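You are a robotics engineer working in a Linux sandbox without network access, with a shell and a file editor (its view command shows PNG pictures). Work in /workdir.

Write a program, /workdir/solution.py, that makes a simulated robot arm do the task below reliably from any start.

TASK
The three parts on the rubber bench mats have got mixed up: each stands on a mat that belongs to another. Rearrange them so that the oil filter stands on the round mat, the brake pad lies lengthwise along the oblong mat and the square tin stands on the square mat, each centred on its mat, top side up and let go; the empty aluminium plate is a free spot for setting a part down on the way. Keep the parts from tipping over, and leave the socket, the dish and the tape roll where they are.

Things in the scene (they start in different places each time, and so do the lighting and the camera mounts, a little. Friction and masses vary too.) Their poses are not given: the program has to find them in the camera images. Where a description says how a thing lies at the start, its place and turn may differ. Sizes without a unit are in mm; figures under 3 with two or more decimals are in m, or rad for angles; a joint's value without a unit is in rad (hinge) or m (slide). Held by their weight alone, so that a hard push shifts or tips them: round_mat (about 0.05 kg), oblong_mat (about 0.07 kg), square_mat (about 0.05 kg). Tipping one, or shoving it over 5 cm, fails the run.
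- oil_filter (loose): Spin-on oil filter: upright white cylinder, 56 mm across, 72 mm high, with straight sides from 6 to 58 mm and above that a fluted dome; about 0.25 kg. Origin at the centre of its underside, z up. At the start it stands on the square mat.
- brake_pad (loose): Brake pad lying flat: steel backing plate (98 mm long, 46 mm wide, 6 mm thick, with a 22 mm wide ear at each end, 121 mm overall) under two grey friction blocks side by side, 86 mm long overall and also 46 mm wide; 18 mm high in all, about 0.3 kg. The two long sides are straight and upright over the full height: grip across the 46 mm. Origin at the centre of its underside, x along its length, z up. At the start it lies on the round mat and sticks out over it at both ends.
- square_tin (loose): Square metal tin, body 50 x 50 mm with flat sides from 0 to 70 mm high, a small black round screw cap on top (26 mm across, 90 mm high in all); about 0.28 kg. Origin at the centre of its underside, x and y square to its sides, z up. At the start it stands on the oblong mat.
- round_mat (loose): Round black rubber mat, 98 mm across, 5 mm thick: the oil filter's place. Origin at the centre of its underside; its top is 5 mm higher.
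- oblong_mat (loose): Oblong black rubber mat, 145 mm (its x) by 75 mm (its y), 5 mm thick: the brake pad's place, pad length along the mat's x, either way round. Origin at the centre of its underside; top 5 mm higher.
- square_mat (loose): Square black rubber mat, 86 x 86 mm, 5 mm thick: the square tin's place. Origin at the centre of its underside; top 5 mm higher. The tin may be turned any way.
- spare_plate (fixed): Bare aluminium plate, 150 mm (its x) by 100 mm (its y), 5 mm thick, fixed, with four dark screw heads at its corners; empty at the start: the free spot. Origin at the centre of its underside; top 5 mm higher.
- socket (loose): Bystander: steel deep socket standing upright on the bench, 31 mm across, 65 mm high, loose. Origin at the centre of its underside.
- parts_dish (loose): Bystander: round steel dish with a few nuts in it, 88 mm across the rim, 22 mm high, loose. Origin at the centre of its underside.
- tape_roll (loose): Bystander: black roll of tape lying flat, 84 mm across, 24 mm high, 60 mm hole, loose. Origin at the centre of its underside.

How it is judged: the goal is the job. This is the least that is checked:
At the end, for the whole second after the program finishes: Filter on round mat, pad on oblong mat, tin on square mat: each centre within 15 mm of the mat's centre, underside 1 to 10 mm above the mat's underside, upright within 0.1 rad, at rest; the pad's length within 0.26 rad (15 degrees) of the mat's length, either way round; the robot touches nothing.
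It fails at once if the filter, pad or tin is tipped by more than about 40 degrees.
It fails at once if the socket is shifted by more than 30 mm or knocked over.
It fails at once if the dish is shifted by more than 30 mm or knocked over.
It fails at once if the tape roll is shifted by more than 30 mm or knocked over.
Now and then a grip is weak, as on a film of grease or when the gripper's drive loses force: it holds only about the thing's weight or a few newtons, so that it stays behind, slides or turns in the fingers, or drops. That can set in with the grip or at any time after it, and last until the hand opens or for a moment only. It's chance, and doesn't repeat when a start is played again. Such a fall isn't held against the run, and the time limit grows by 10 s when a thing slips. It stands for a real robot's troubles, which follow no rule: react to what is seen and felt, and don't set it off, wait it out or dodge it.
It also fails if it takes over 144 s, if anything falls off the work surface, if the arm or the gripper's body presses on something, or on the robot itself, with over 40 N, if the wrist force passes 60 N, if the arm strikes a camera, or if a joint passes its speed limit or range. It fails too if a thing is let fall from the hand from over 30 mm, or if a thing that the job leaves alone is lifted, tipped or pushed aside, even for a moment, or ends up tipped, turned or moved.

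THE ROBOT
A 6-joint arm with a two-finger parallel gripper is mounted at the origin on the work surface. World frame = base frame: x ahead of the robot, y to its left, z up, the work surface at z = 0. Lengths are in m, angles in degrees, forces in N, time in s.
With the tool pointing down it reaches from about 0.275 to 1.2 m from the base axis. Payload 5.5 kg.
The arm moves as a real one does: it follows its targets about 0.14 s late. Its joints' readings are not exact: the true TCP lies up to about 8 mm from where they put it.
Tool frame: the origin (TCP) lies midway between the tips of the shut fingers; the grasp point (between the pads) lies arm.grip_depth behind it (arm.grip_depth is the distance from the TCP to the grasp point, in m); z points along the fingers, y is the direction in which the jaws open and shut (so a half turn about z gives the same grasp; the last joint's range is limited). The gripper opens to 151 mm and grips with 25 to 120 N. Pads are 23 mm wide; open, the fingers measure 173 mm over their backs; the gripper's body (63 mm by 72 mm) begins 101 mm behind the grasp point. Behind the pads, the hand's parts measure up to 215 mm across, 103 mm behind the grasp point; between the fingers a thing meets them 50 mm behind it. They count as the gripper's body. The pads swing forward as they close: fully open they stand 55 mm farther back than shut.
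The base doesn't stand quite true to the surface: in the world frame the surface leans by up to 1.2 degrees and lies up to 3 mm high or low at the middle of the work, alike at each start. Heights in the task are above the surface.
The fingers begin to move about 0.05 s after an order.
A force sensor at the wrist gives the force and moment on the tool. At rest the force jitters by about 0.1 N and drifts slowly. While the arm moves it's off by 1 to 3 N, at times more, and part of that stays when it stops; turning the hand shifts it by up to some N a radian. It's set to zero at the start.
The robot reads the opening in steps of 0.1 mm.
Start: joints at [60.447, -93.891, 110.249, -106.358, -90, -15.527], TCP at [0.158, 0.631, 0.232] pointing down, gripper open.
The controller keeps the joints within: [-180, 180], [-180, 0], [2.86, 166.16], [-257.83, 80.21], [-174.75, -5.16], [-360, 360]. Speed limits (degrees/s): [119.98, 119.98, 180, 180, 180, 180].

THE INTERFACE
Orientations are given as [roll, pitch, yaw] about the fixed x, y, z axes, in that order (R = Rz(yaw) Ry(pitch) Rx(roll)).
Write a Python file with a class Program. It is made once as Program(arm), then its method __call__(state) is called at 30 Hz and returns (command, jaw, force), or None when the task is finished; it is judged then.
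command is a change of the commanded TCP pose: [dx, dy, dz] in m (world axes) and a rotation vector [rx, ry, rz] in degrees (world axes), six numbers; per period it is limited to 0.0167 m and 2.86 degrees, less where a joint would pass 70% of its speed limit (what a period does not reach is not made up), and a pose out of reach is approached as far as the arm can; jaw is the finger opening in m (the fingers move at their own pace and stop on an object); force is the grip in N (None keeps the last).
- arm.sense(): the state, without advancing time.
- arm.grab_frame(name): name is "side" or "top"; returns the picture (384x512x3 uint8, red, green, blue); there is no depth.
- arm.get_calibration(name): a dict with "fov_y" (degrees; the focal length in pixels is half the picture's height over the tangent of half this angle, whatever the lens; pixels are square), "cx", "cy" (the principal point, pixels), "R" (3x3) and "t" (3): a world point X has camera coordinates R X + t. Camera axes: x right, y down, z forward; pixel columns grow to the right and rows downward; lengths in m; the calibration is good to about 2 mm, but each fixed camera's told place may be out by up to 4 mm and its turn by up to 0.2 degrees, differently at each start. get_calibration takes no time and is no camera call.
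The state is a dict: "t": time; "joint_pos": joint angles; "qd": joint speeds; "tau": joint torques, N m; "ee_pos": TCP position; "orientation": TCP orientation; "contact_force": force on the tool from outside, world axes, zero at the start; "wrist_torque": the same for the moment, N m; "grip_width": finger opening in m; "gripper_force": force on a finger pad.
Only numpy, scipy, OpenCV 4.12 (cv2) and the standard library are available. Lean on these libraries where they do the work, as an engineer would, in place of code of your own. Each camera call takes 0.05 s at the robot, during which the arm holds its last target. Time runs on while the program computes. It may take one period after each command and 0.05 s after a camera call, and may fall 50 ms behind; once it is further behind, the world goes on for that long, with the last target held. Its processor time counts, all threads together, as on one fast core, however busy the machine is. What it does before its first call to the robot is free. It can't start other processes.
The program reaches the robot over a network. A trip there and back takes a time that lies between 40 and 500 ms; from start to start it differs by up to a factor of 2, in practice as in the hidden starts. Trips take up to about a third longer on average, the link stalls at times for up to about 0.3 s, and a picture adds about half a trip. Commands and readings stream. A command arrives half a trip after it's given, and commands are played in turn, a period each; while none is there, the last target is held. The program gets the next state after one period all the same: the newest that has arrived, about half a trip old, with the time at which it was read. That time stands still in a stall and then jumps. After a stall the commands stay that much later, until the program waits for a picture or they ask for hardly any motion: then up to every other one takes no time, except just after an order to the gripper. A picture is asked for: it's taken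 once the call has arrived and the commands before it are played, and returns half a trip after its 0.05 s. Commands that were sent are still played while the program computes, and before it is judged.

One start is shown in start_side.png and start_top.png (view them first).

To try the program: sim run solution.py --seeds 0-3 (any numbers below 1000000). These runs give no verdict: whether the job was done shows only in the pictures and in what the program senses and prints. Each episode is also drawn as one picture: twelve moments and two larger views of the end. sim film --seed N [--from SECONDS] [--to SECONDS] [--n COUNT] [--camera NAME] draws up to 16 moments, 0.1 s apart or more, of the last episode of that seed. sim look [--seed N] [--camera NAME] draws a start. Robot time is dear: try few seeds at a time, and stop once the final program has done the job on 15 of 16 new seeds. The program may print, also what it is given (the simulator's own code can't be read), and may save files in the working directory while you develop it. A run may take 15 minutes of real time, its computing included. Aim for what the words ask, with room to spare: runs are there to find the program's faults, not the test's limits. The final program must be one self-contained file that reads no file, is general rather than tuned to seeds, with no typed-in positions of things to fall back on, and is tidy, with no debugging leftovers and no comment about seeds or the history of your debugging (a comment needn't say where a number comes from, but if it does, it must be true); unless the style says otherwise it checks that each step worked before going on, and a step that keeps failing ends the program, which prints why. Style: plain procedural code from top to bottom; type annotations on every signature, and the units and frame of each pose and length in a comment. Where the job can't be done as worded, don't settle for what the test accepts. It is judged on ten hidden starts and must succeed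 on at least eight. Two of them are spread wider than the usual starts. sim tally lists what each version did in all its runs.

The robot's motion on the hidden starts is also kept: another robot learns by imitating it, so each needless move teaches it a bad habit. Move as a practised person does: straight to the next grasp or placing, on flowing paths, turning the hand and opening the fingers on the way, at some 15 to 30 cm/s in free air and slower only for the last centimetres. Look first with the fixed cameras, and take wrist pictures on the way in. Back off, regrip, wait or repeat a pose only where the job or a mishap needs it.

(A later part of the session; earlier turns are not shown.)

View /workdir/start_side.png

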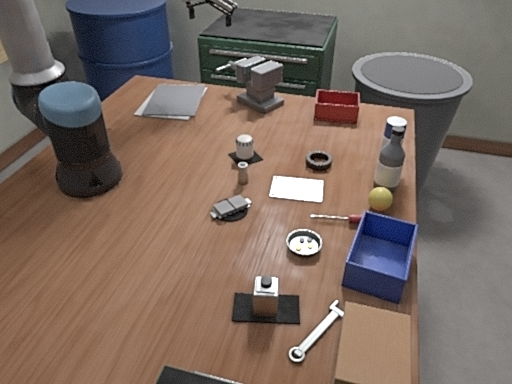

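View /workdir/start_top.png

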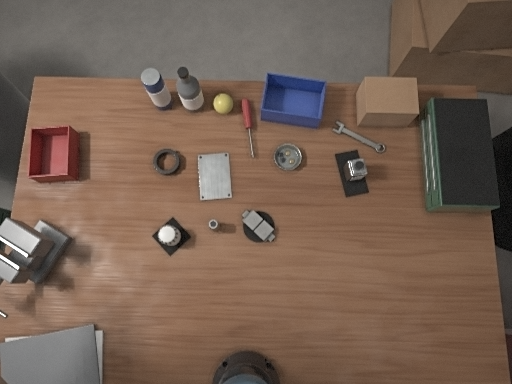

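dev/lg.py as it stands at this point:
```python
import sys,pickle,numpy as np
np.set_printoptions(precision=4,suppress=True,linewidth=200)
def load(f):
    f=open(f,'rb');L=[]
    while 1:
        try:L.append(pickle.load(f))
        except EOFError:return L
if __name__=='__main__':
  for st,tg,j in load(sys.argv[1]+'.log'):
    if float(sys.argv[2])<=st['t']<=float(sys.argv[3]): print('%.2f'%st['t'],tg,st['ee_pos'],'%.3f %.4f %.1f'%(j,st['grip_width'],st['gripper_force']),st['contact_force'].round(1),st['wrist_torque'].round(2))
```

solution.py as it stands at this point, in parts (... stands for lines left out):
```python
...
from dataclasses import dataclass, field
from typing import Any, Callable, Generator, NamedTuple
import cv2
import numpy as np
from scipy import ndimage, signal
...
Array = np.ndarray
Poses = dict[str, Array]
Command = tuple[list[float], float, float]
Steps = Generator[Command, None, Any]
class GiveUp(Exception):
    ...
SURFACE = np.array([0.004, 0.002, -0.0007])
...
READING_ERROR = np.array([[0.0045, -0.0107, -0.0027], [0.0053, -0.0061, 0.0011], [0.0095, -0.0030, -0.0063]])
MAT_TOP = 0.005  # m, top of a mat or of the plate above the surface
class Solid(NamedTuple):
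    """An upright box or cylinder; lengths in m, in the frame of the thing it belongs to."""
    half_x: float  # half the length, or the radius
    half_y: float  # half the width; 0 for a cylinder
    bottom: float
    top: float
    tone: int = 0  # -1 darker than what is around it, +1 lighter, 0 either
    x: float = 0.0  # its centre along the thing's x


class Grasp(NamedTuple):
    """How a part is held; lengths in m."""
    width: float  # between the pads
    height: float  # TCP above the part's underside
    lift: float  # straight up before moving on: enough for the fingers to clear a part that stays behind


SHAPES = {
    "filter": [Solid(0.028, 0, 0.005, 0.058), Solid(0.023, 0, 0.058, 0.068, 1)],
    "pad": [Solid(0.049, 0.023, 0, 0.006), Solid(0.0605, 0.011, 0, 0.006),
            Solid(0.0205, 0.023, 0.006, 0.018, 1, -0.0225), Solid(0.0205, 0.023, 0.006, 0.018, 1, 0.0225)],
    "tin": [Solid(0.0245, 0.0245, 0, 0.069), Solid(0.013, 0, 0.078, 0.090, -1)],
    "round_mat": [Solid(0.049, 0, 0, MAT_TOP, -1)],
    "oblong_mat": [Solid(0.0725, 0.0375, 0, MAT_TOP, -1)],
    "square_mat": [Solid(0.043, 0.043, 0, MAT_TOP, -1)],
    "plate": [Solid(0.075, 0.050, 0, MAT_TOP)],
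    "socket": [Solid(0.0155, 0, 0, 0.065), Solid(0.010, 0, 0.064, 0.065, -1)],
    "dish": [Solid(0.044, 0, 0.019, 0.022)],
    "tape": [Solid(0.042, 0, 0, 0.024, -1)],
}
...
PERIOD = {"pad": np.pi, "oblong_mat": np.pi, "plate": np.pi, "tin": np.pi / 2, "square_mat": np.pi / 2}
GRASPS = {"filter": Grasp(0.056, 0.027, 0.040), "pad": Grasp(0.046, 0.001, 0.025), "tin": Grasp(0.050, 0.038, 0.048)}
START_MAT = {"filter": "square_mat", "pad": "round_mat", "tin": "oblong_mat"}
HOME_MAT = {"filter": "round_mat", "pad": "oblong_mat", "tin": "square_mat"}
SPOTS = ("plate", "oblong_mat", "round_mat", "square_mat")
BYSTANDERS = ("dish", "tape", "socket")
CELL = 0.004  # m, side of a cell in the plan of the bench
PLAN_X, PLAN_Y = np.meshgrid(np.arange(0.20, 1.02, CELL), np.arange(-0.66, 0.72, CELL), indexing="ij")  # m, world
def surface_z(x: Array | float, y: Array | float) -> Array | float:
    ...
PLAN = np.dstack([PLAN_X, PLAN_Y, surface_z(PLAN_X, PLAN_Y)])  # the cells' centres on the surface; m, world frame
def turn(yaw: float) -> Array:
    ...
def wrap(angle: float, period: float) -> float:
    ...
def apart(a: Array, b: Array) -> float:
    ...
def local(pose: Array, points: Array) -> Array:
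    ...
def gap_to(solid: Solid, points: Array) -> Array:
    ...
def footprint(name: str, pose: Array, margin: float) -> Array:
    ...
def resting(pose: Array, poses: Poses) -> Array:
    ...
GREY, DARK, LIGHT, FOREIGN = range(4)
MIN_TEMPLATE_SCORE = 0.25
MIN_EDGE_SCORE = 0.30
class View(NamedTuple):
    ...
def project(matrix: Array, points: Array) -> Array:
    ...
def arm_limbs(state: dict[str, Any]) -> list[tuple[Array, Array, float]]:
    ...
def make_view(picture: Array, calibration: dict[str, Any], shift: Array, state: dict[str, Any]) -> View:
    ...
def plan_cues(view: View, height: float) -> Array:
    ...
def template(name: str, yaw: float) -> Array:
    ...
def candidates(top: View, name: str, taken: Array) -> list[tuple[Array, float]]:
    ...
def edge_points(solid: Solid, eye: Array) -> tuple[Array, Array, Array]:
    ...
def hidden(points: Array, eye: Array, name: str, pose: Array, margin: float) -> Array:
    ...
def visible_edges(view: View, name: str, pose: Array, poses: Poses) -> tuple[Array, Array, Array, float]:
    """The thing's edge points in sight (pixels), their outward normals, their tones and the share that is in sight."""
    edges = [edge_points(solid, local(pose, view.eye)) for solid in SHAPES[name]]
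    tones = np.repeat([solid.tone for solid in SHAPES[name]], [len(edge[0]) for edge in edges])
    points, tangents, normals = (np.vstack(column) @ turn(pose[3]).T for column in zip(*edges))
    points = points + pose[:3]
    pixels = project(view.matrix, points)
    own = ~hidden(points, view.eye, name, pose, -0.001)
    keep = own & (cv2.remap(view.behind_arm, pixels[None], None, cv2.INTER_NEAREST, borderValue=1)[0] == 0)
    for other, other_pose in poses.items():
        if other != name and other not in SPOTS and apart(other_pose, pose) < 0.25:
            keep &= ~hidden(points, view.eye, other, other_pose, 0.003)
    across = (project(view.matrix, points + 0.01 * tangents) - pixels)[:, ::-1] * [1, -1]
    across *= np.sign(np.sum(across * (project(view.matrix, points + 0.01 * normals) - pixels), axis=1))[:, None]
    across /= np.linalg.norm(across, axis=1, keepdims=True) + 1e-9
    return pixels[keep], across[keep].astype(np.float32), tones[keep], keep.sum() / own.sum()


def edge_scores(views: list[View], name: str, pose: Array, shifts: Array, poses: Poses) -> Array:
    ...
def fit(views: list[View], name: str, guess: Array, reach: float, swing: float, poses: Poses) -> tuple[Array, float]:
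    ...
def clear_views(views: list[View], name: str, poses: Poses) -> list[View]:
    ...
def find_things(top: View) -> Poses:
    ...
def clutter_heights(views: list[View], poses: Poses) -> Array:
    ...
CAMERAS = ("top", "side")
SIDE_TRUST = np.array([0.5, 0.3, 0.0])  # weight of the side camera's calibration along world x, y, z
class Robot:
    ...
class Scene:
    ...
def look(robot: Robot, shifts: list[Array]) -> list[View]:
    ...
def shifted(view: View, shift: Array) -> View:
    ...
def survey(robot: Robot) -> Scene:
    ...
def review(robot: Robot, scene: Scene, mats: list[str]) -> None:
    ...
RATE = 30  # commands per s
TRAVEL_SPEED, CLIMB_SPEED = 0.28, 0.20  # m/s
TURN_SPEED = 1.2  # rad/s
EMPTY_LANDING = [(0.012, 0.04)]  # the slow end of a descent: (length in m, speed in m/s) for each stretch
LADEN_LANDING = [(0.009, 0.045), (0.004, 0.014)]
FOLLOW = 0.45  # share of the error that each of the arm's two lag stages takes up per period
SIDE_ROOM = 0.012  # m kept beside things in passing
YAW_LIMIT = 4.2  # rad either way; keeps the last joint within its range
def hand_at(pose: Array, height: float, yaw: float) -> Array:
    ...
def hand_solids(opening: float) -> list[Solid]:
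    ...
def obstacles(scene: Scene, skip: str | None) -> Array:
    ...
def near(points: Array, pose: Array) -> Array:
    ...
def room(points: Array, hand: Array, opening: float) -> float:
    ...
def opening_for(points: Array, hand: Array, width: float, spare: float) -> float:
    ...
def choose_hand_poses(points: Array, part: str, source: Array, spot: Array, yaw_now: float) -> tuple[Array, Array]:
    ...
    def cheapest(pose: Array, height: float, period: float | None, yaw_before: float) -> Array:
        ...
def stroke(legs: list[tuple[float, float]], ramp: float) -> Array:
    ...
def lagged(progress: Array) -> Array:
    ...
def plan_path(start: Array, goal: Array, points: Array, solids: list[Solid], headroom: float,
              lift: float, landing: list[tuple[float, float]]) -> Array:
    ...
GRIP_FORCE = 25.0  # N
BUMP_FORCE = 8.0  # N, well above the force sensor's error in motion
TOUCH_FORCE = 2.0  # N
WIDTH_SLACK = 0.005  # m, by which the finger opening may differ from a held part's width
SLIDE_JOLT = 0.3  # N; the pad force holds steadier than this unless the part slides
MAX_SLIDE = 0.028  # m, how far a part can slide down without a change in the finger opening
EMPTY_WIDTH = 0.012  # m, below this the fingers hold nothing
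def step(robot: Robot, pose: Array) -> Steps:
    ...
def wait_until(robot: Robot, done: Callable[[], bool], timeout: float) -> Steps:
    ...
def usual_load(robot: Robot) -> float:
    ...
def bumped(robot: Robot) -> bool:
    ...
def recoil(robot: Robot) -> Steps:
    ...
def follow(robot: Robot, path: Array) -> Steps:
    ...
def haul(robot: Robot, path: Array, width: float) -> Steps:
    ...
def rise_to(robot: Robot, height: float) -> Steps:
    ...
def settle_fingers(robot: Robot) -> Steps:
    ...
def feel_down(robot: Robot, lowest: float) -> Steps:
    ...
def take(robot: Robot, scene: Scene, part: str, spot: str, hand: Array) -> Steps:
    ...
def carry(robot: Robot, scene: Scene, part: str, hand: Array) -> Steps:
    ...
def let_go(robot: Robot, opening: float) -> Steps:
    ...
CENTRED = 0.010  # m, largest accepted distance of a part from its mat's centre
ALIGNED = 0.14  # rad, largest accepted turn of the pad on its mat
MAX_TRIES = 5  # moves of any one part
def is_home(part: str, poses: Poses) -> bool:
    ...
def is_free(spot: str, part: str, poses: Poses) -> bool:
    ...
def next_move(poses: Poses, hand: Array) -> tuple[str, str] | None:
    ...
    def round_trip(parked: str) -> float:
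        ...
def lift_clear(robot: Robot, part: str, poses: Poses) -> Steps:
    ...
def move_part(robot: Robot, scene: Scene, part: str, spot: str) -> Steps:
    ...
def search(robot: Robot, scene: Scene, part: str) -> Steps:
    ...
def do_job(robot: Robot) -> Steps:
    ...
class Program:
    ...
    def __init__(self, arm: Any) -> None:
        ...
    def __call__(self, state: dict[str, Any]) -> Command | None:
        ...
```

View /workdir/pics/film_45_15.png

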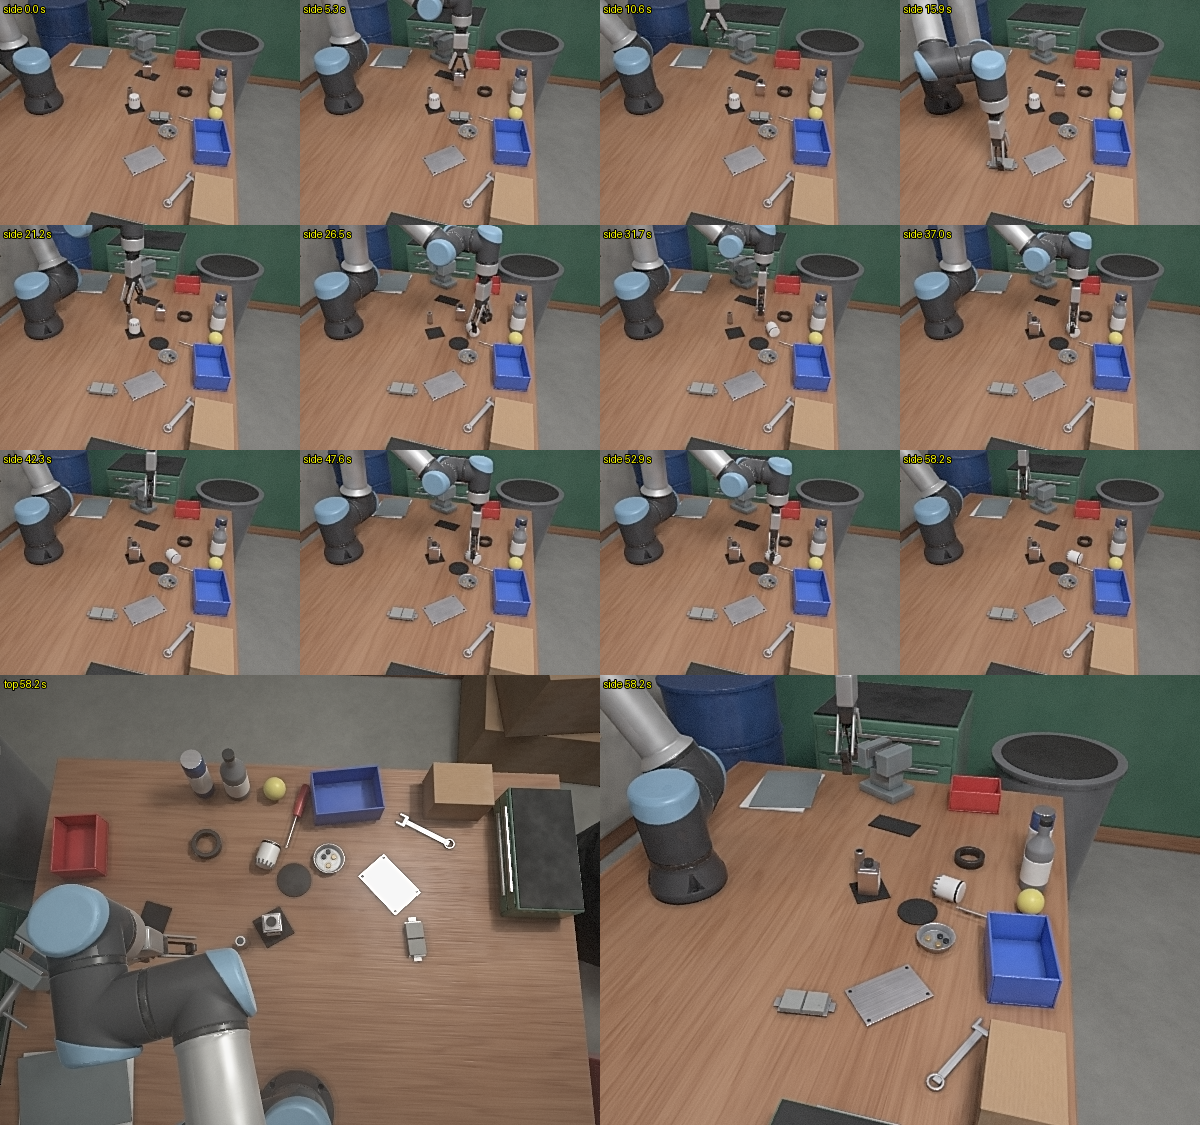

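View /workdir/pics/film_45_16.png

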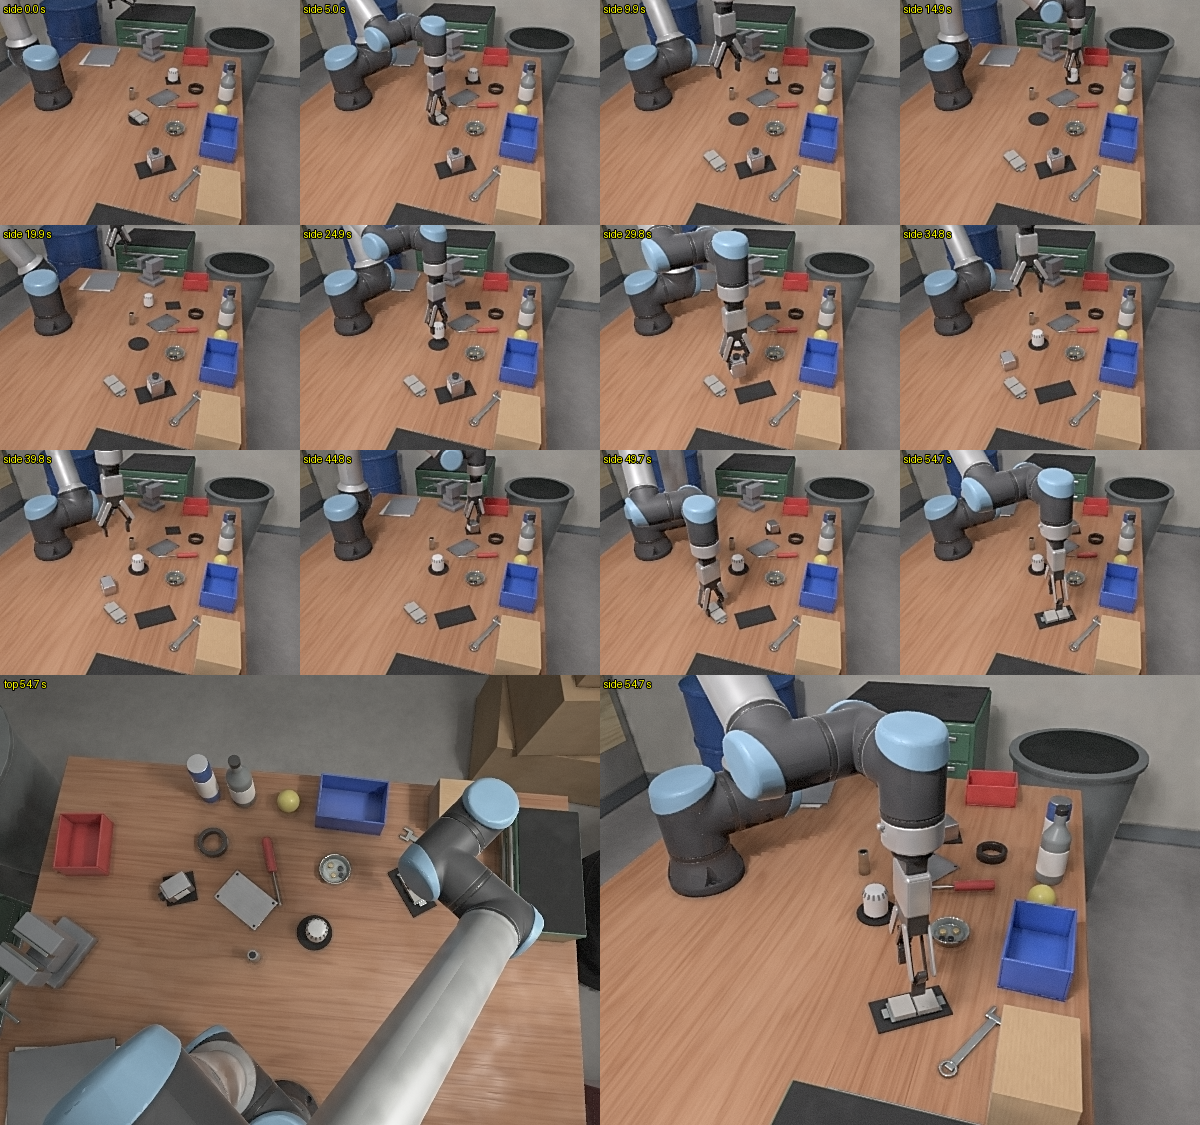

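```bash
cd /workdir; sim film --seed 16 --from 28.9 --to 31.2 --n 12 --camera side; sim film --seed 15 --from 22.5 --to 24.7 --n 12 --camera side;  python3 dev/lg.py data/run_1799224638392712608.pkl 22.9 24.5 | cut -c1-6,37-
```

View /workdir/pics/part_2_16.png

View /workdir/pics/part_3_15.png

```text
picture: /workdir/pics/part_2_16.png
picture: /workdir/pics/part_3_15.png
22.92 [0.457  0.0862 0.0682] 0.000 0.0549 26.8 [-1.1 -0.2 -1.3] [0.05 0.15 0.01]
22.95 [0.4586 0.0861 0.0722] 0.000 0.0549 26.8 [-1.3  0.3 -1. ] [ 0.05  0.21 -0.  ]
22.98 [0.4608 0.0859 0.0754] 0.000 0.0549 26.8 [-2.  -0.4 -0.9] [0.05 0.25 0.  ]
23.02 [0.4636 0.0858 0.0779] 0.000 0.0549 26.8 [-2.3  1.3 -1. ] [0.06 0.29 0.  ]
23.05 [0.4673 0.0856 0.0797] 0.000 0.0549 26.8 [-2.9  1.2 -2.5] [ 0.06  0.32 -0.  ]
23.08 [0.4718 0.0853 0.0809] 0.000 0.0549 26.8 [-2.3  0.6 -1.7] [ 0.04  0.32 -0.  ]
23.12 [0.4772 0.085  0.0818] 0.000 0.0549 26.8 [-3.1  0.  -2.1] [0.06 0.3  0.01]
23.15 [0.4833 0.0846 0.0823] 0.000 0.0549 26.9 [-2.2  0.4 -3.4] [0.06 0.29 0.  ]
23.18 [0.4902 0.0842 0.0826] 0.000 0.0549 26.9 [-1.8  0.5 -2.9] [0.05 0.25 0.  ]
23.22 [0.4978 0.0838 0.0829] 0.000 0.0549 26.9 [-2.3  1.5 -3.5] [ 0.04  0.18 -0.  ]
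23.25 [0.5059 0.0833 0.083 ] 0.000 0.0549 26.9 [-2.4  0.3 -4.2] [0.04 0.13 0.  ]
23.28 [0.5145 0.0828 0.0832] 0.000 0.0549 26.9 [-1.5 -0.9 -4. ] [0.04 0.09 0.01]
23.32 [0.5233 0.0823 0.0832] 0.000 0.0549 26.9 [-1.5  0.1 -4.3] [ 0.02  0.02 -0.01]
23.34 [0.53   0.0819 0.0833] 0.000 0.0549 26.9 [-2.1  0.1 -4.2] [0.03 0.01 0.01]
23.38 [0.5414 0.0812 0.0833] 0.000 0.0549 26.9 [-1.4  1.3 -3.4] [ 0.03 -0.01 -0.  ]
23.42 [0.5507 0.0806 0.0833] 0.000 0.0549 26.9 [-1.3  0.3 -3.4] [ 0.03 -0.03 -0.01]
23.45 [0.5599 0.0801 0.0833] 0.000 0.0549 26.9 [-0.3 -0.2 -3.2] [ 0.03 -0.03  0.  ]
23.48 [0.5692 0.0796 0.0833] 0.000 0.0549 26.9 [ 0.3  0.5 -3.2] [ 0.03 -0.03  0.01]
23.52 [0.5785 0.079  0.0833] 0.000 0.0549 26.9 [-0.3  0.9 -3.6] [ 0.03 -0.03  0.01]
23.55 [0.5878 0.0785 0.0833] 0.000 0.0549 26.9 [-1.2  0.4 -3.1] [ 0.02 -0.05 -0.  ]
23.58 [0.5971 0.078  0.0833] 0.000 0.0549 26.9 [ 0.  -0.4 -2.2] [ 0.03 -0.05  0.01]
23.61 [0.6041 0.0776 0.0832] 0.000 0.0549 26.8 [-0.3  0.  -2.8] [ 0.02 -0.09  0.  ]
23.64 [0.6132 0.077  0.0831] 0.000 0.0549 26.8 [-0.8 -0.1 -1.5] [ 0.02 -0.12  0.  ]
23.68 [0.6243 0.0764 0.0827] 0.000 0.0549 26.8 [-1.1 -1.6 -1.5] [ 0.02 -0.19  0.  ]
23.72 [0.6328 0.0759 0.0819] 0.000 0.0549 26.8 [-0.3 -0.8 -0.2] [ 0.01 -0.23 -0.01]
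23.75 [0.6408 0.0754 0.0803] 0.000 0.0549 26.8 [-0.6 -0.9  0.2] [ 0.01 -0.3   0.  ]
23.78 [0.6482 0.075  0.078 ] 0.000 0.0549 26.8 [-0.7 -0.9 -0.6] [-0.   -0.35 -0.01]
23.82 [0.6547 0.0746 0.0747] 0.000 0.0549 26.8 [ 0.2 -0.8 -0.9] [ 0.   -0.38  0.  ]
23.85 [0.6604 0.0742 0.0706] 0.000 0.0549 26.8 [-0.2 -1.  -2. ] [ 0.01 -0.42  0.01]
23.88 [0.6652 0.074  0.0659] 0.000 0.0549 26.9 [ 0.7 -0.5 -2.6] [ 0.   -0.41  0.01]
23.92 [0.669  0.0738 0.0609] 0.000 0.0549 26.9 [ 0.5  0.3 -3.4] [-0.01 -0.39 -0.  ]
23.95 [0.6719 0.0736 0.056 ] 0.000 0.0549 26.9 [ 0.3  0.5 -3.6] [ 0.01 -0.35  0.01]
23.98 [0.674  0.0735 0.0515] 0.000 0.0549 26.9 [ 0.   0.8 -3.2] [ 0.01 -0.3   0.  ]
24.02 [0.6756 0.0734 0.0475] 0.000 0.0549 26.9 [ 0.2  0.2 -3.2] [ 0.01 -0.23  0.  ]
24.04 [0.6764 0.0734 0.045 ] 0.000 0.0549 28.7 [-8.2  2.1 15.4] [ 0.78  2.68 -0.07]
24.08 [0.6783 0.0735 0.0426] 0.000 0.0549 30.7 [-13.1   9.3  43.3] [ 3.25  4.61 -0.08]
24.11 [0.6794 0.0736 0.0417] 0.000 0.0549 31.5 [-11.8  10.5  45.8] [ 3.83  4.24 -0.06]
24.14 [0.6805 0.0738 0.0406] 0.000 0.0549 34.7 [-13.9  14.6  58.4] [ 5.1   4.98 -0.05]
24.18 [0.6815 0.074  0.0404] 0.000 0.0549 35.6 [-7.6 12.  45.4] [ 4.2   2.76 -0.02]
24.21 [0.681  0.0738 0.0415] 0.000 0.0549 30.0 [ 3.5  0.3 -3.7] [ 0.44 -1.13  0.04]
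24.24 [0.6786 0.0735 0.0439] 0.000 0.0549 29.9 [-3.3 -0.4 -6.3] [-0.05  0.51 -0.01]
24.27 [0.6776 0.0734 0.0472] 0.000 0.0549 29.9 [-2.  -0.6 -0.4] [ 0.02  0.18 -0.01]
24.32 [0.6775 0.0734 0.0497] 0.000 0.0549 29.9 [-1.  -0.3  0.2] [ 0.01 -0.05 -0.01]
24.35 [0.6774 0.0734 0.05  ] 0.000 0.0549 29.9 [-0.9  0.  -1.3] [ 0.01 -0.13 -0.01]
24.38 [0.6771 0.0734 0.0496] 0.000 0.0549 29.9 [-1.1  0.1 -2.4] [ 0.02 -0.02 -0.01]
24.41 [0.6767 0.0734 0.049 ] 0.000 0.0549 29.9 [-1.4  0.2 -3. ] [ 0.03  0.01 -0.  ]
24.45 [0.6763 0.0734 0.0484] 0.000 0.0549 29.9 [-1.2 -0.2 -3.5] [ 0.03  0.01 -0.01]
24.48 [0.6762 0.0735 0.0481] 0.000 0.0549 29.9 [-0.8 -0.1 -3.1] [ 0.03 -0.01 -0.  ]
```

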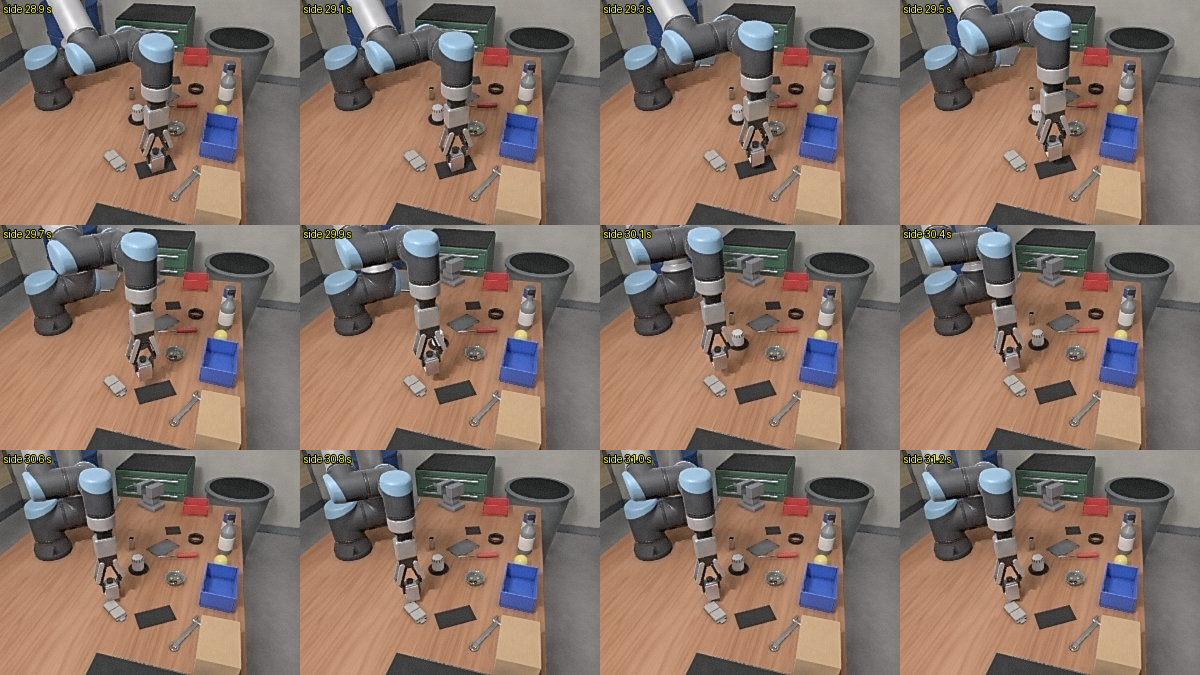

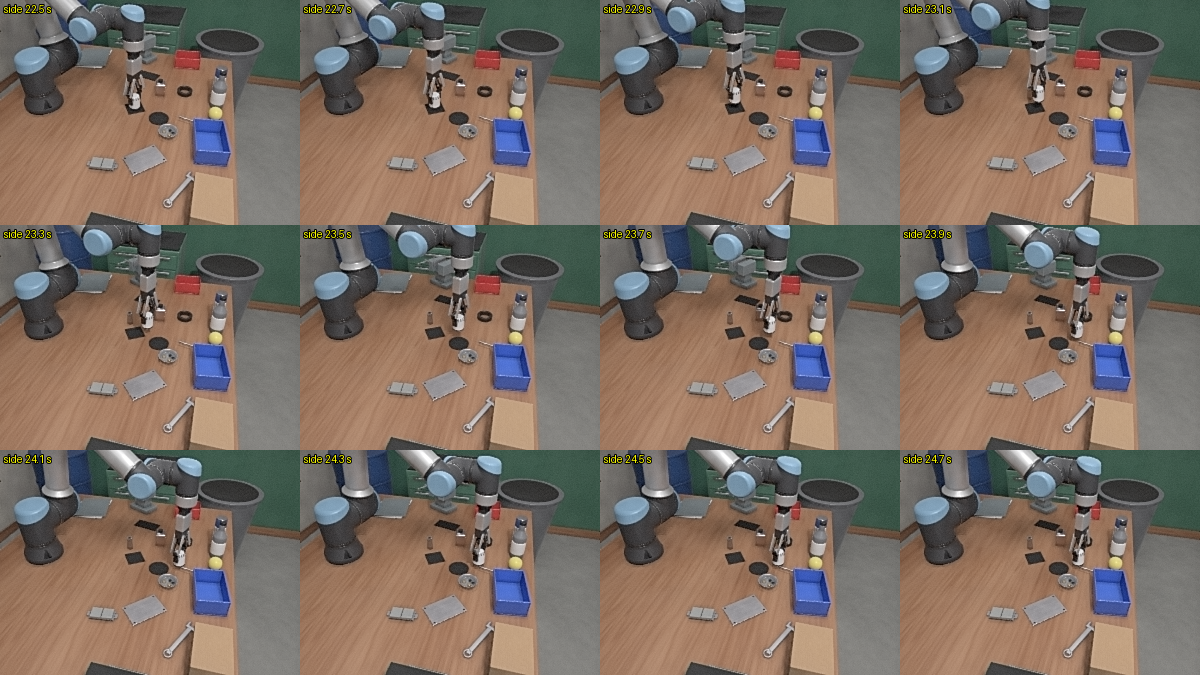

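```bash
cd /workdir; cat > dev/ds.py <<'E'
import sys,pickle,glob; sys.path.insert(0,'.')
import solution as S
from solution import *
np.set_printoptions(precision=2,suppress=True,linewidth=200)
def dataset():
  D=[]
  for f in sorted(glob.glob('data/old/run_*.pkl')+glob.glob('data/run_*.pkl')):
    L=pickle.load(open(f,'rb')); P0,sh=L['scene']; lk=L['looks']
    for k in range(2,len(lk),2):
        st=lk[k+1][3]; V=[make_view(lk[k+j][1],lk[k+j][2],sh[j],st) for j in(0,1)]
        ev=[e for e in L['ev'] if e[0]=='review' and 0<st['t']-e[1]<.5]
        if ev:
            e=ev[0]; P=e[3]
            for p in GRASPS:
                if apart(P[p],st['ee_pos'])<.02 and st['ee_pos'][2]<.06: continue
                lying=(p=='filter' and '712608' in f and st['t']>26)or(p=='tin' and '707592' in f and st['t']>33)
                on=[s for s in SPOTS if apart(P[p],P[s])<.02]
                D.append(('lying' if lying else on[0][:5] if on else 'wood',p,V,P,P[p]))
                for s in SPOTS:
                    if all(apart(P[q],P[s])>.1 for q in GRASPS): D.append(('empty',p,V,{n:x for n,x in P.items() if n!=p},P[s]+[0,0,.005,0]))
        else:
            e=[e for e in L['ev'] if e[0]=='strand' and e[1]<st['t']]
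            if e:
                e=e[-1];p=e[2]
                lying=(p=='filter' and '712608' in f)or(p=='tin' and '707592' in f)
                D.append(('lyingW' if lying else 'woodW',p,V,{},e[3]))
  return D
def evaluate(D):
  R={}
  for kind,p,V,P,pose in D:
    U=clear_views(V,p,{**P,p:pose})
    for nm,u in (('TS',U if len(U)==2 else []),('T',[v for v in U if v.eye[2]>1]),('S',[v for v in U if v.eye[2]<1])):
      if u and (kind[-1]!='W' or nm=='TS'):
        q,s=fit(u,p,pose,.06 if kind[-1]=='W' else .014,PERIOD.get(p,0)/2 if kind[-1]=='W' else .1,P)
        k='neg' if kind in('empty',) else 'lying' if 'lying' in kind else 'plate' if kind=='plate' else 'wood' if 'wood' in kind else 'mat'
        R.setdefault((p,nm),{}).setdefault(k,[]).append((s,apart(q,pose)*1e3))
  for k in sorted(R):
    print(k,'  '.join('%s n%d %.2f-%.2f'%(a,len(v),min(v)[0],max(v)[0])+(' d%.0f'%max(x[1] for x in v) if a not in('neg','lying') else '') for a,v in sorted(R[k].items())))
if __name__=='__main__':
  D=dataset(); evaluate(D)
  SHAPES['pad']=[s._replace(tone=0) for s in SHAPES['pad']]; evaluate([d for d in D if d[1]=='pad'])
E
python3 dev/ds.py
```

View /workdir/pics/gf.png

```text
('filter', 'S') lying n4 0.46-0.47  mat n32 0.50-0.71 d7  neg n56 0.05-0.28  plate n6 0.54-0.68 d1  wood n1 0.66-0.66 d6
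('filter', 'T') mat n37 0.73-0.81 d7  neg n56 0.12-0.26  plate n4 0.57-0.58 d6  wood n2 0.72-0.74 d1
('filter', 'TS') lying n4 0.44-0.49  mat n24 0.60-0.74 d5  neg n45 0.11-0.24  plate n4 0.56-0.59 d1  wood n3 0.63-0.67 d4
('pad', 'S') mat n35 0.32-0.63 d8  neg n54 0.08-0.20  plate n8 0.29-0.41 d10  wood n6 0.43-0.53 d1
('pad', 'T') mat n29 0.57-0.72 d2  neg n58 0.09-0.36  plate n6 0.28-0.36 d8  wood n4 0.44-0.45 d4
('pad', 'TS') mat n21 0.47-0.65 d2  neg n46 0.07-0.20  plate n6 0.31-0.38 d1  wood n7 0.39-0.52 d4
('tin', 'S') lying n1 0.27-0.27  mat n30 0.31-0.69 d5  neg n52 0.08-0.24  plate n13 0.41-0.62 d8  wood n1 0.53-0.53 d1
('tin', 'T') lying n2 0.43-0.43  mat n25 0.47-0.71 d5  neg n54 0.11-0.26  plate n14 0.43-0.64 d4  wood n1 0.67-0.67 d1
('tin', 'TS') lying n3 0.23-0.35  mat n18 0.38-0.68 d1  neg n43 0.09-0.21  plate n12 0.41-0.54 d6  wood n3 0.50-0.59 d2
('pad', 'S') mat n35 0.39-0.63 d8  neg n54 0.11-0.33  plate n8 0.40-0.67 d3  wood n6 0.46-0.53 d1
('pad', 'T') mat n29 0.57-0.72 d3  neg n58 0.12-0.40  plate n6 0.42-0.56 d5  wood n4 0.48-0.48 d5
('pad', 'TS') mat n21 0.49-0.66 d2  neg n46 0.09-0.28  plate n6 0.45-0.58 d3  wood n7 0.45-0.56 d4
```

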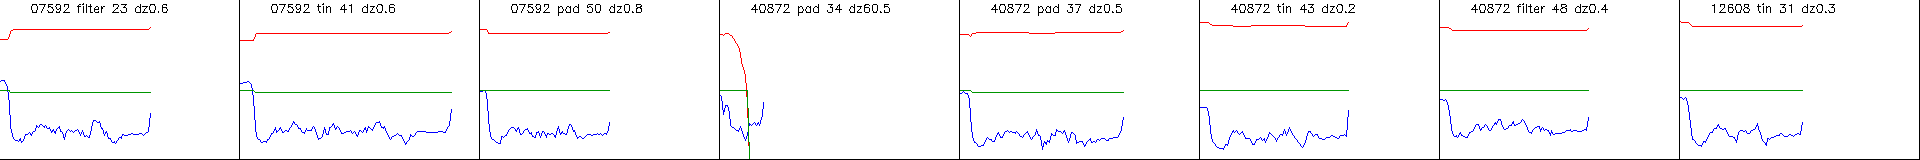

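```bash
cd /workdir; python3 - <<'E'
s=open('solution.py').read()
def rep(a,b):
    global s
    assert a in s,a
    s=s.replace(a,b)
rep("Solid(0.0205, 0.023, 0.006, 0.018, 1, -0.0225), Solid(0.0205, 0.023, 0.006, 0.018, 1, 0.0225)","Solid(0.0205, 0.023, 0.006, 0.018, x=-0.0225), Solid(0.0205, 0.023, 0.006, 0.018, x=0.0225)")
rep("""its centre along the thing's x
""","""its centre along the thing's x
    weight: int = 1  # how many times its edges count in a fit
""")
rep("edges = [edge_points(solid, local(pose, view.eye)) for solid in SHAPES[name]]\n","edges = [edge_points(solid, local(pose, view.eye)) for solid in SHAPES[name]]\n    edges = [[np.repeat(column, solid.weight, axis=0) for column in edge] for solid, edge in zip(SHAPES[name], edges)]\n")
open('solution.py','w').write(s)
E
cat > dev/ds2.py <<'E'
import sys; sys.path.insert(0,'dev')
from ds import *
D=dataset()
for w in(3,5):
  print(w); SHAPES['tin']=[Solid(0.0245, 0.0245, 0, 0.069), Solid(0.013, 0, 0.078, 0.090, -1,weight=w)]; evaluate([d for d in D if d[1]=='tin'])
for sh in ([Solid(0.028, 0, 0.005, 0.058), Solid(0.023, 0, 0.058, 0.068, 1,weight=2)],[Solid(0.028, 0, 0.005, 0.058), Solid(0.023, 0, 0.066, 0.067, 1,weight=2)],[Solid(0.028, 0, 0.005, 0.056), Solid(0.022, 0, 0.064, 0.068, 1,weight=3)]):
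  print(sh); SHAPES['filter']=sh; evaluate([d for d in D if d[1]=='filter'])
E
python3 dev/ds2.py; python3 dev/lg.py data/run_1799224638314840872.pkl 4.9 9.1 | awk 'NR<22||NR>85'| cut -c1-6,37-
```

```text
3
('tin', 'S') lying n1 0.21-0.21  mat n30 0.33-0.70 d5  neg n52 0.06-0.28  plate n13 0.47-0.58 d8  wood n1 0.58-0.58 d1
('tin', 'T') lying n2 0.32-0.33  mat n22 0.53-0.72 d4  neg n54 0.08-0.23  plate n14 0.51-0.70 d4  wood n1 0.70-0.70 d1
('tin', 'TS') lying n3 0.20-0.25  mat n15 0.42-0.69 d1  neg n43 0.08-0.21  plate n12 0.47-0.59 d5  wood n3 0.56-0.63 d2
5
('tin', 'S') lying n1 0.16-0.16  mat n30 0.34-0.71 d7  neg n52 0.06-0.33  plate n13 0.50-0.61 d8  wood n1 0.61-0.61 d1
('tin', 'T') lying n2 0.27-0.27  mat n21 0.56-0.74 d4  neg n54 0.07-0.23  plate n14 0.55-0.72 d4  wood n1 0.72-0.72 d0
('tin', 'TS') lying n3 0.20-0.21  mat n14 0.44-0.70 d1  neg n43 0.07-0.21  plate n12 0.51-0.61 d5  wood n3 0.60-0.66 d2
[Solid(half_x=0.028, half_y=0, bottom=0.005, top=0.058, tone=0, x=0.0, weight=1), Solid(half_x=0.023, half_y=0, bottom=0.058, top=0.068, tone=1, x=0.0, weight=2)]
('filter', 'S') lying n4 0.48-0.51  mat n32 0.48-0.73 d7  neg n56 0.05-0.30  plate n6 0.49-0.70 d1  wood n1 0.67-0.67 d6
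('filter', 'T') mat n37 0.73-0.82 d7  neg n56 0.09-0.27  plate n4 0.60-0.61 d6  wood n2 0.74-0.76 d1
('filter', 'TS') lying n4 0.43-0.49  mat n24 0.59-0.72 d5  neg n45 0.08-0.25  plate n4 0.55-0.60 d3  wood n3 0.64-0.68 d4
[Solid(half_x=0.028, half_y=0, bottom=0.005, top=0.058, tone=0, x=0.0, weight=1), Solid(half_x=0.023, half_y=0, bottom=0.066, top=0.067, tone=1, x=0.0, weight=2)]
('filter', 'S') lying n4 0.46-0.53  mat n32 0.59-0.77 d4  neg n56 0.05-0.31  plate n6 0.60-0.73 d3  wood n1 0.70-0.70 d2
('filter', 'T') mat n37 0.74-0.82 d8  neg n56 0.10-0.24  plate n4 0.62-0.63 d5  wood n2 0.75-0.76 d1
('filter', 'TS') lying n4 0.41-0.43  mat n24 0.67-0.78 d6  neg n45 0.08-0.25  plate n4 0.61-0.66 d3  wood n3 0.70-0.73 d5
[Solid(half_x=0.028, half_y=0, bottom=0.005, top=0.056, tone=0, x=0.0, weight=1), Solid(half_x=0.022, half_y=0, bottom=0.064, top=0.068, tone=1, x=0.0, weight=3)]
('filter', 'S') lying n4 0.46-0.55  mat n31 0.60-0.78 d4  neg n56 0.04-0.31  plate n6 0.59-0.74 d2  wood n1 0.71-0.71 d2
('filter', 'T') mat n37 0.73-0.82 d8  neg n56 0.08-0.24  plate n4 0.65-0.67 d5  wood n2 0.76-0.77 d1
('filter', 'TS') lying n4 0.41-0.44  mat n23 0.67-0.77 d6  neg n45 0.07-0.25  plate n4 0.63-0.69 d3  wood n3 0.71-0.73 d5
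4.92 [0.6129 0.2126 0.0333] 0.000 0.0551 26.0 [-0.6  0.3  2.9] [ 0.03  0.15 -0.03]
4.96 [0.6129 0.2126 0.0334] 0.000 0.0551 26.1 [0.4 0.  0.4] [ 0.01 -0.29 -0.  ]
4.98 [0.6128 0.2126 0.0334] 0.000 0.0551 26.4 [ 0.5 -0.3 -1.5] [-0.01 -0.2   0.01]
5.03 [0.6125 0.2125 0.0338] 0.000 0.0551 26.5 [-0.5  0.  -2.9] [0.05 0.   0.  ]
5.06 [0.6124 0.2125 0.0346] 0.000 0.0549 26.4 [ 0.3 -0.4 -2.9] [ 0.03  0.01 -0.01]
5.09 [0.6123 0.2125 0.036 ] 0.000 0.0545 27.2 [ 0.5 -0.9 -3.2] [-0.33 -0.06  0.01]
5.12 [0.6122 0.2125 0.0381] 0.000 0.0545 26.7 [ 0.4  0.  -3.1] [ 0.01  0.   -0.  ]
5.16 [0.6121 0.2125 0.041 ] 0.000 0.0545 26.7 [ 0.3 -0.1 -3.7] [ 0.02  0.   -0.01]
5.19 [0.6121 0.2125 0.0448] 0.000 0.0545 26.7 [ 0.  -0.5 -3.1] [ 0.02  0.   -0.  ]
5.22 [0.6121 0.2126 0.0493] 0.000 0.0545 26.7 [ 0.3 -0.5 -2.8] [ 0.01 -0.03 -0.01]
5.26 [0.6121 0.2127 0.0544] 0.000 0.0545 26.7 [-0.1 -0.5 -3.3] [-0.01 -0.05 -0.  ]
5.29 [0.612  0.2128 0.0599] 0.000 0.0545 26.7 [ 0.2 -0.5 -2.8] [-0.04 -0.08 -0.01]
5.33 [0.6117 0.2131 0.0657] 0.000 0.0545 26.7 [-0.4 -0.4 -1.9] [-0.06 -0.13 -0.  ]
5.36 [0.6112 0.2136 0.0712] 0.000 0.0545 26.7 [ 1.4 -1.  -1.2] [-0.09 -0.19  0.  ]
5.39 [0.6103 0.2144 0.0762] 0.000 0.0545 26.7 [ 1.1 -1.1 -0.8] [-0.12 -0.21  0.  ]
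5.42 [0.6087 0.2156 0.0806] 0.000 0.0545 26.7 [ 0.6 -1.3 -1. ] [-0.14 -0.25  0.  ]
5.46 [0.6065 0.2172 0.0842] 0.000 0.0545 26.7 [ 1.1 -1.2 -1. ] [-0.16 -0.28 -0.  ]
5.49 [0.6036 0.2194 0.0871] 0.000 0.0545 26.7 [ 0.7 -0.7 -1. ] [-0.17 -0.28 -0.  ]
5.53 [0.5999 0.222  0.0894] 0.000 0.0545 26.7 [ 1.7 -0.8 -1. ] [-0.16 -0.27 -0.  ]
5.56 [0.5955 0.2251 0.0912] 0.000 0.0545 26.7 [ 2.1 -1.4 -1.2] [-0.14 -0.23  0.  ]
5.58 [0.5918 0.2277 0.0921] 0.000 0.0545 26.7 [ 2.  -0.3 -1.2] [-0.11 -0.18 -0.  ]
7.76 [0.541  0.2637 0.0376] 0.000 0.0545 26.7 [ 0.   0.1 -2.1] [ 0.02 -0.02 -0.  ]
7.79 [0.541  0.2637 0.0375] 0.000 0.0545 26.7 [-0.3  0.1 -2.1] [ 0.02 -0.02  0.  ]
7.83 [0.541  0.2637 0.0373] 0.000 0.0545 26.7 [-0.1  0.2 -2.1] [ 0.03 -0.02 -0.  ]
7.86 [0.541  0.2637 0.0371] 0.000 0.0545 26.7 [-0.3 -0.  -2.3] [ 0.02 -0.02  0.  ]
7.89 [0.541  0.2637 0.0369] 0.000 0.0545 26.7 [-0.1  0.1 -1.9] [ 0.02 -0.01 -0.  ]
7.92 [0.541  0.2637 0.0367] 0.000 0.0545 26.7 [-0.1  0.3 -1.9] [ 0.02 -0.01 -0.  ]
7.96 [0.541  0.2637 0.0365] 0.000 0.0545 26.7 [ 0.1  0.3 -2.1] [ 0.02 -0.01 -0.  ]
7.98 [0.541  0.2637 0.0364] 0.000 0.0545 26.7 [ 0.3  0.1 -2. ] [ 0.02 -0.01 -0.  ]
8.03 [0.541  0.2637 0.0362] 0.000 0.0545 26.7 [ 0.1  0.2 -2. ] [ 0.02 -0.01 -0.  ]
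8.06 [0.541  0.2637 0.036 ] 0.000 0.0545 26.7 [ 0.1 -0.  -1.8] [ 0.02 -0.01 -0.  ]
8.09 [0.541  0.2637 0.0358] 0.000 0.0545 26.7 [ 0.2  0.2 -1.9] [ 0.02 -0.01 -0.01]
8.12 [0.541  0.2637 0.0356] 0.000 0.0545 26.7 [-0.1  0.3 -1.7] [ 0.02 -0.01  0.  ]
8.16 [0.541  0.2637 0.0354] 0.000 0.0545 26.7 [ 0.3  0.5 -1.9] [ 0.02 -0.01 -0.01]
8.19 [0.541  0.2637 0.0353] 0.000 0.0545 26.7 [ 0.3  0.1 -1.9] [ 0.01 -0.   -0.01]
8.22 [0.541  0.2637 0.0351] 0.000 0.0545 26.7 [ 0.1  0.2 -1.9] [ 0.02 -0.01 -0.  ]
8.26 [0.541  0.2637 0.0349] 0.000 0.0545 26.7 [ 0.   0.3 -1.9] [ 0.02 -0.01 -0.01]
8.29 [0.541  0.2637 0.0347] 0.000 0.0545 26.7 [-0.2 -0.  -1.8] [ 0.02 -0.02 -0.01]
8.32 [0.541  0.2637 0.0345] 0.000 0.0545 26.7 [-0.1  0.2 -1.9] [ 0.02 -0.01 -0.  ]
8.36 [0.541  0.2637 0.0343] 0.000 0.0545 26.7 [ 0.   0.4 -1.6] [ 0.02 -0.01 -0.  ]
8.39 [0.541  0.2637 0.0341] 0.000 0.0545 26.7 [-0.5  0.1 -1.8] [ 0.02 -0.01 -0.  ]
8.43 [0.541  0.2637 0.0339] 0.000 0.0545 26.7 [-0.3  0.1 -1.4] [ 0.02 -0.01 -0.01]
8.46 [0.541  0.2637 0.0338] 0.000 0.0545 26.7 [-0.4  0.1 -1.6] [ 0.01 -0.01 -0.  ]
8.49 [0.541  0.2637 0.0336] 0.000 0.0545 26.7 [-0.2  0.3 -1.3] [ 0.01 -0.   -0.  ]
8.53 [0.541  0.2637 0.0334] 0.000 0.0545 26.7 [ 0.1  0.1 -1.7] [ 0.02 -0.01 -0.01]
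8.56 [0.541  0.2637 0.0332] 0.000 0.0545 26.7 [ 0.   0.1 -1.8] [ 0.02 -0.01 -0.01]
8.59 [0.541  0.2637 0.033 ] 0.000 0.0545 26.7 [-0.1  0.3 -1.9] [ 0.01 -0.01 -0.01]
8.62 [0.541  0.2637 0.0328] 0.000 0.0545 26.7 [-0.2  0.2 -2. ] [ 0.01 -0.01 -0.01]
8.66 [0.541  0.2637 0.0326] 0.000 0.0545 26.7 [ 0.   0.1 -1.7] [ 0.02 -0.01 -0.01]
8.69 [0.541  0.2637 0.0325] 0.000 0.0545 26.7 [-0.1  0.4 -1.5] [ 0.02 -0.01 -0.01]
8.72 [0.541  0.2637 0.0323] 0.000 0.0545 26.7 [ 0.   0.5 -1.8] [ 0.01 -0.01 -0.01]
8.74 [0.541  0.2637 0.0322] 0.000 0.0545 26.7 [ 0.3  0.2 -1.6] [ 0.02 -0.   -0.01]
8.79 [0.541  0.2637 0.0319] 0.000 0.0545 26.7 [-0.2  0.1 -1.7] [ 0.02 -0.01 -0.  ]
8.82 [0.541  0.2637 0.0317] 0.000 0.0545 26.7 [-0.   0.2 -1.7] [ 0.02 -0.01 -0.  ]
8.85 [0.541  0.2637 0.0316] 0.000 0.0545 26.7 [-0.2  0.3 -1.8] [ 0.02 -0.01 -0.01]
8.89 [0.541  0.2637 0.0314] 0.000 0.0545 26.7 [-0.3  0.1 -1.9] [ 0.02 -0.01 -0.01]
8.93 [0.541  0.2637 0.0312] 0.000 0.0545 26.7 [-0.3  0.2 -1.9] [ 0.02 -0.01 -0.  ]
8.96 [0.541  0.2637 0.031 ] 0.000 0.0545 26.7 [-0.2  0.3 -1.6] [ 0.02 -0.01 -0.01]
8.99 [0.541  0.2637 0.0309] 0.000 0.0545 26.7 [ 0.1  0.3 -2.1] [ 0.01 -0.01 -0.01]
9.03 [0.541  0.2637 0.0307] 0.000 0.0545 26.7 [-0.2  0.6 -2. ] [ 0.02 -0.01 -0.01]
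9.05 [0.541  0.2637 0.0306] 0.000 0.0545 26.7 [-0.4  0.4 -2.2] [ 0.02 -0.01 -0.01]
9.09 [0.541  0.2637 0.0304] 0.080 0.0545 27.1 [-0.9  0.2  1.7] [-0.09  0.24 -0.01]
```

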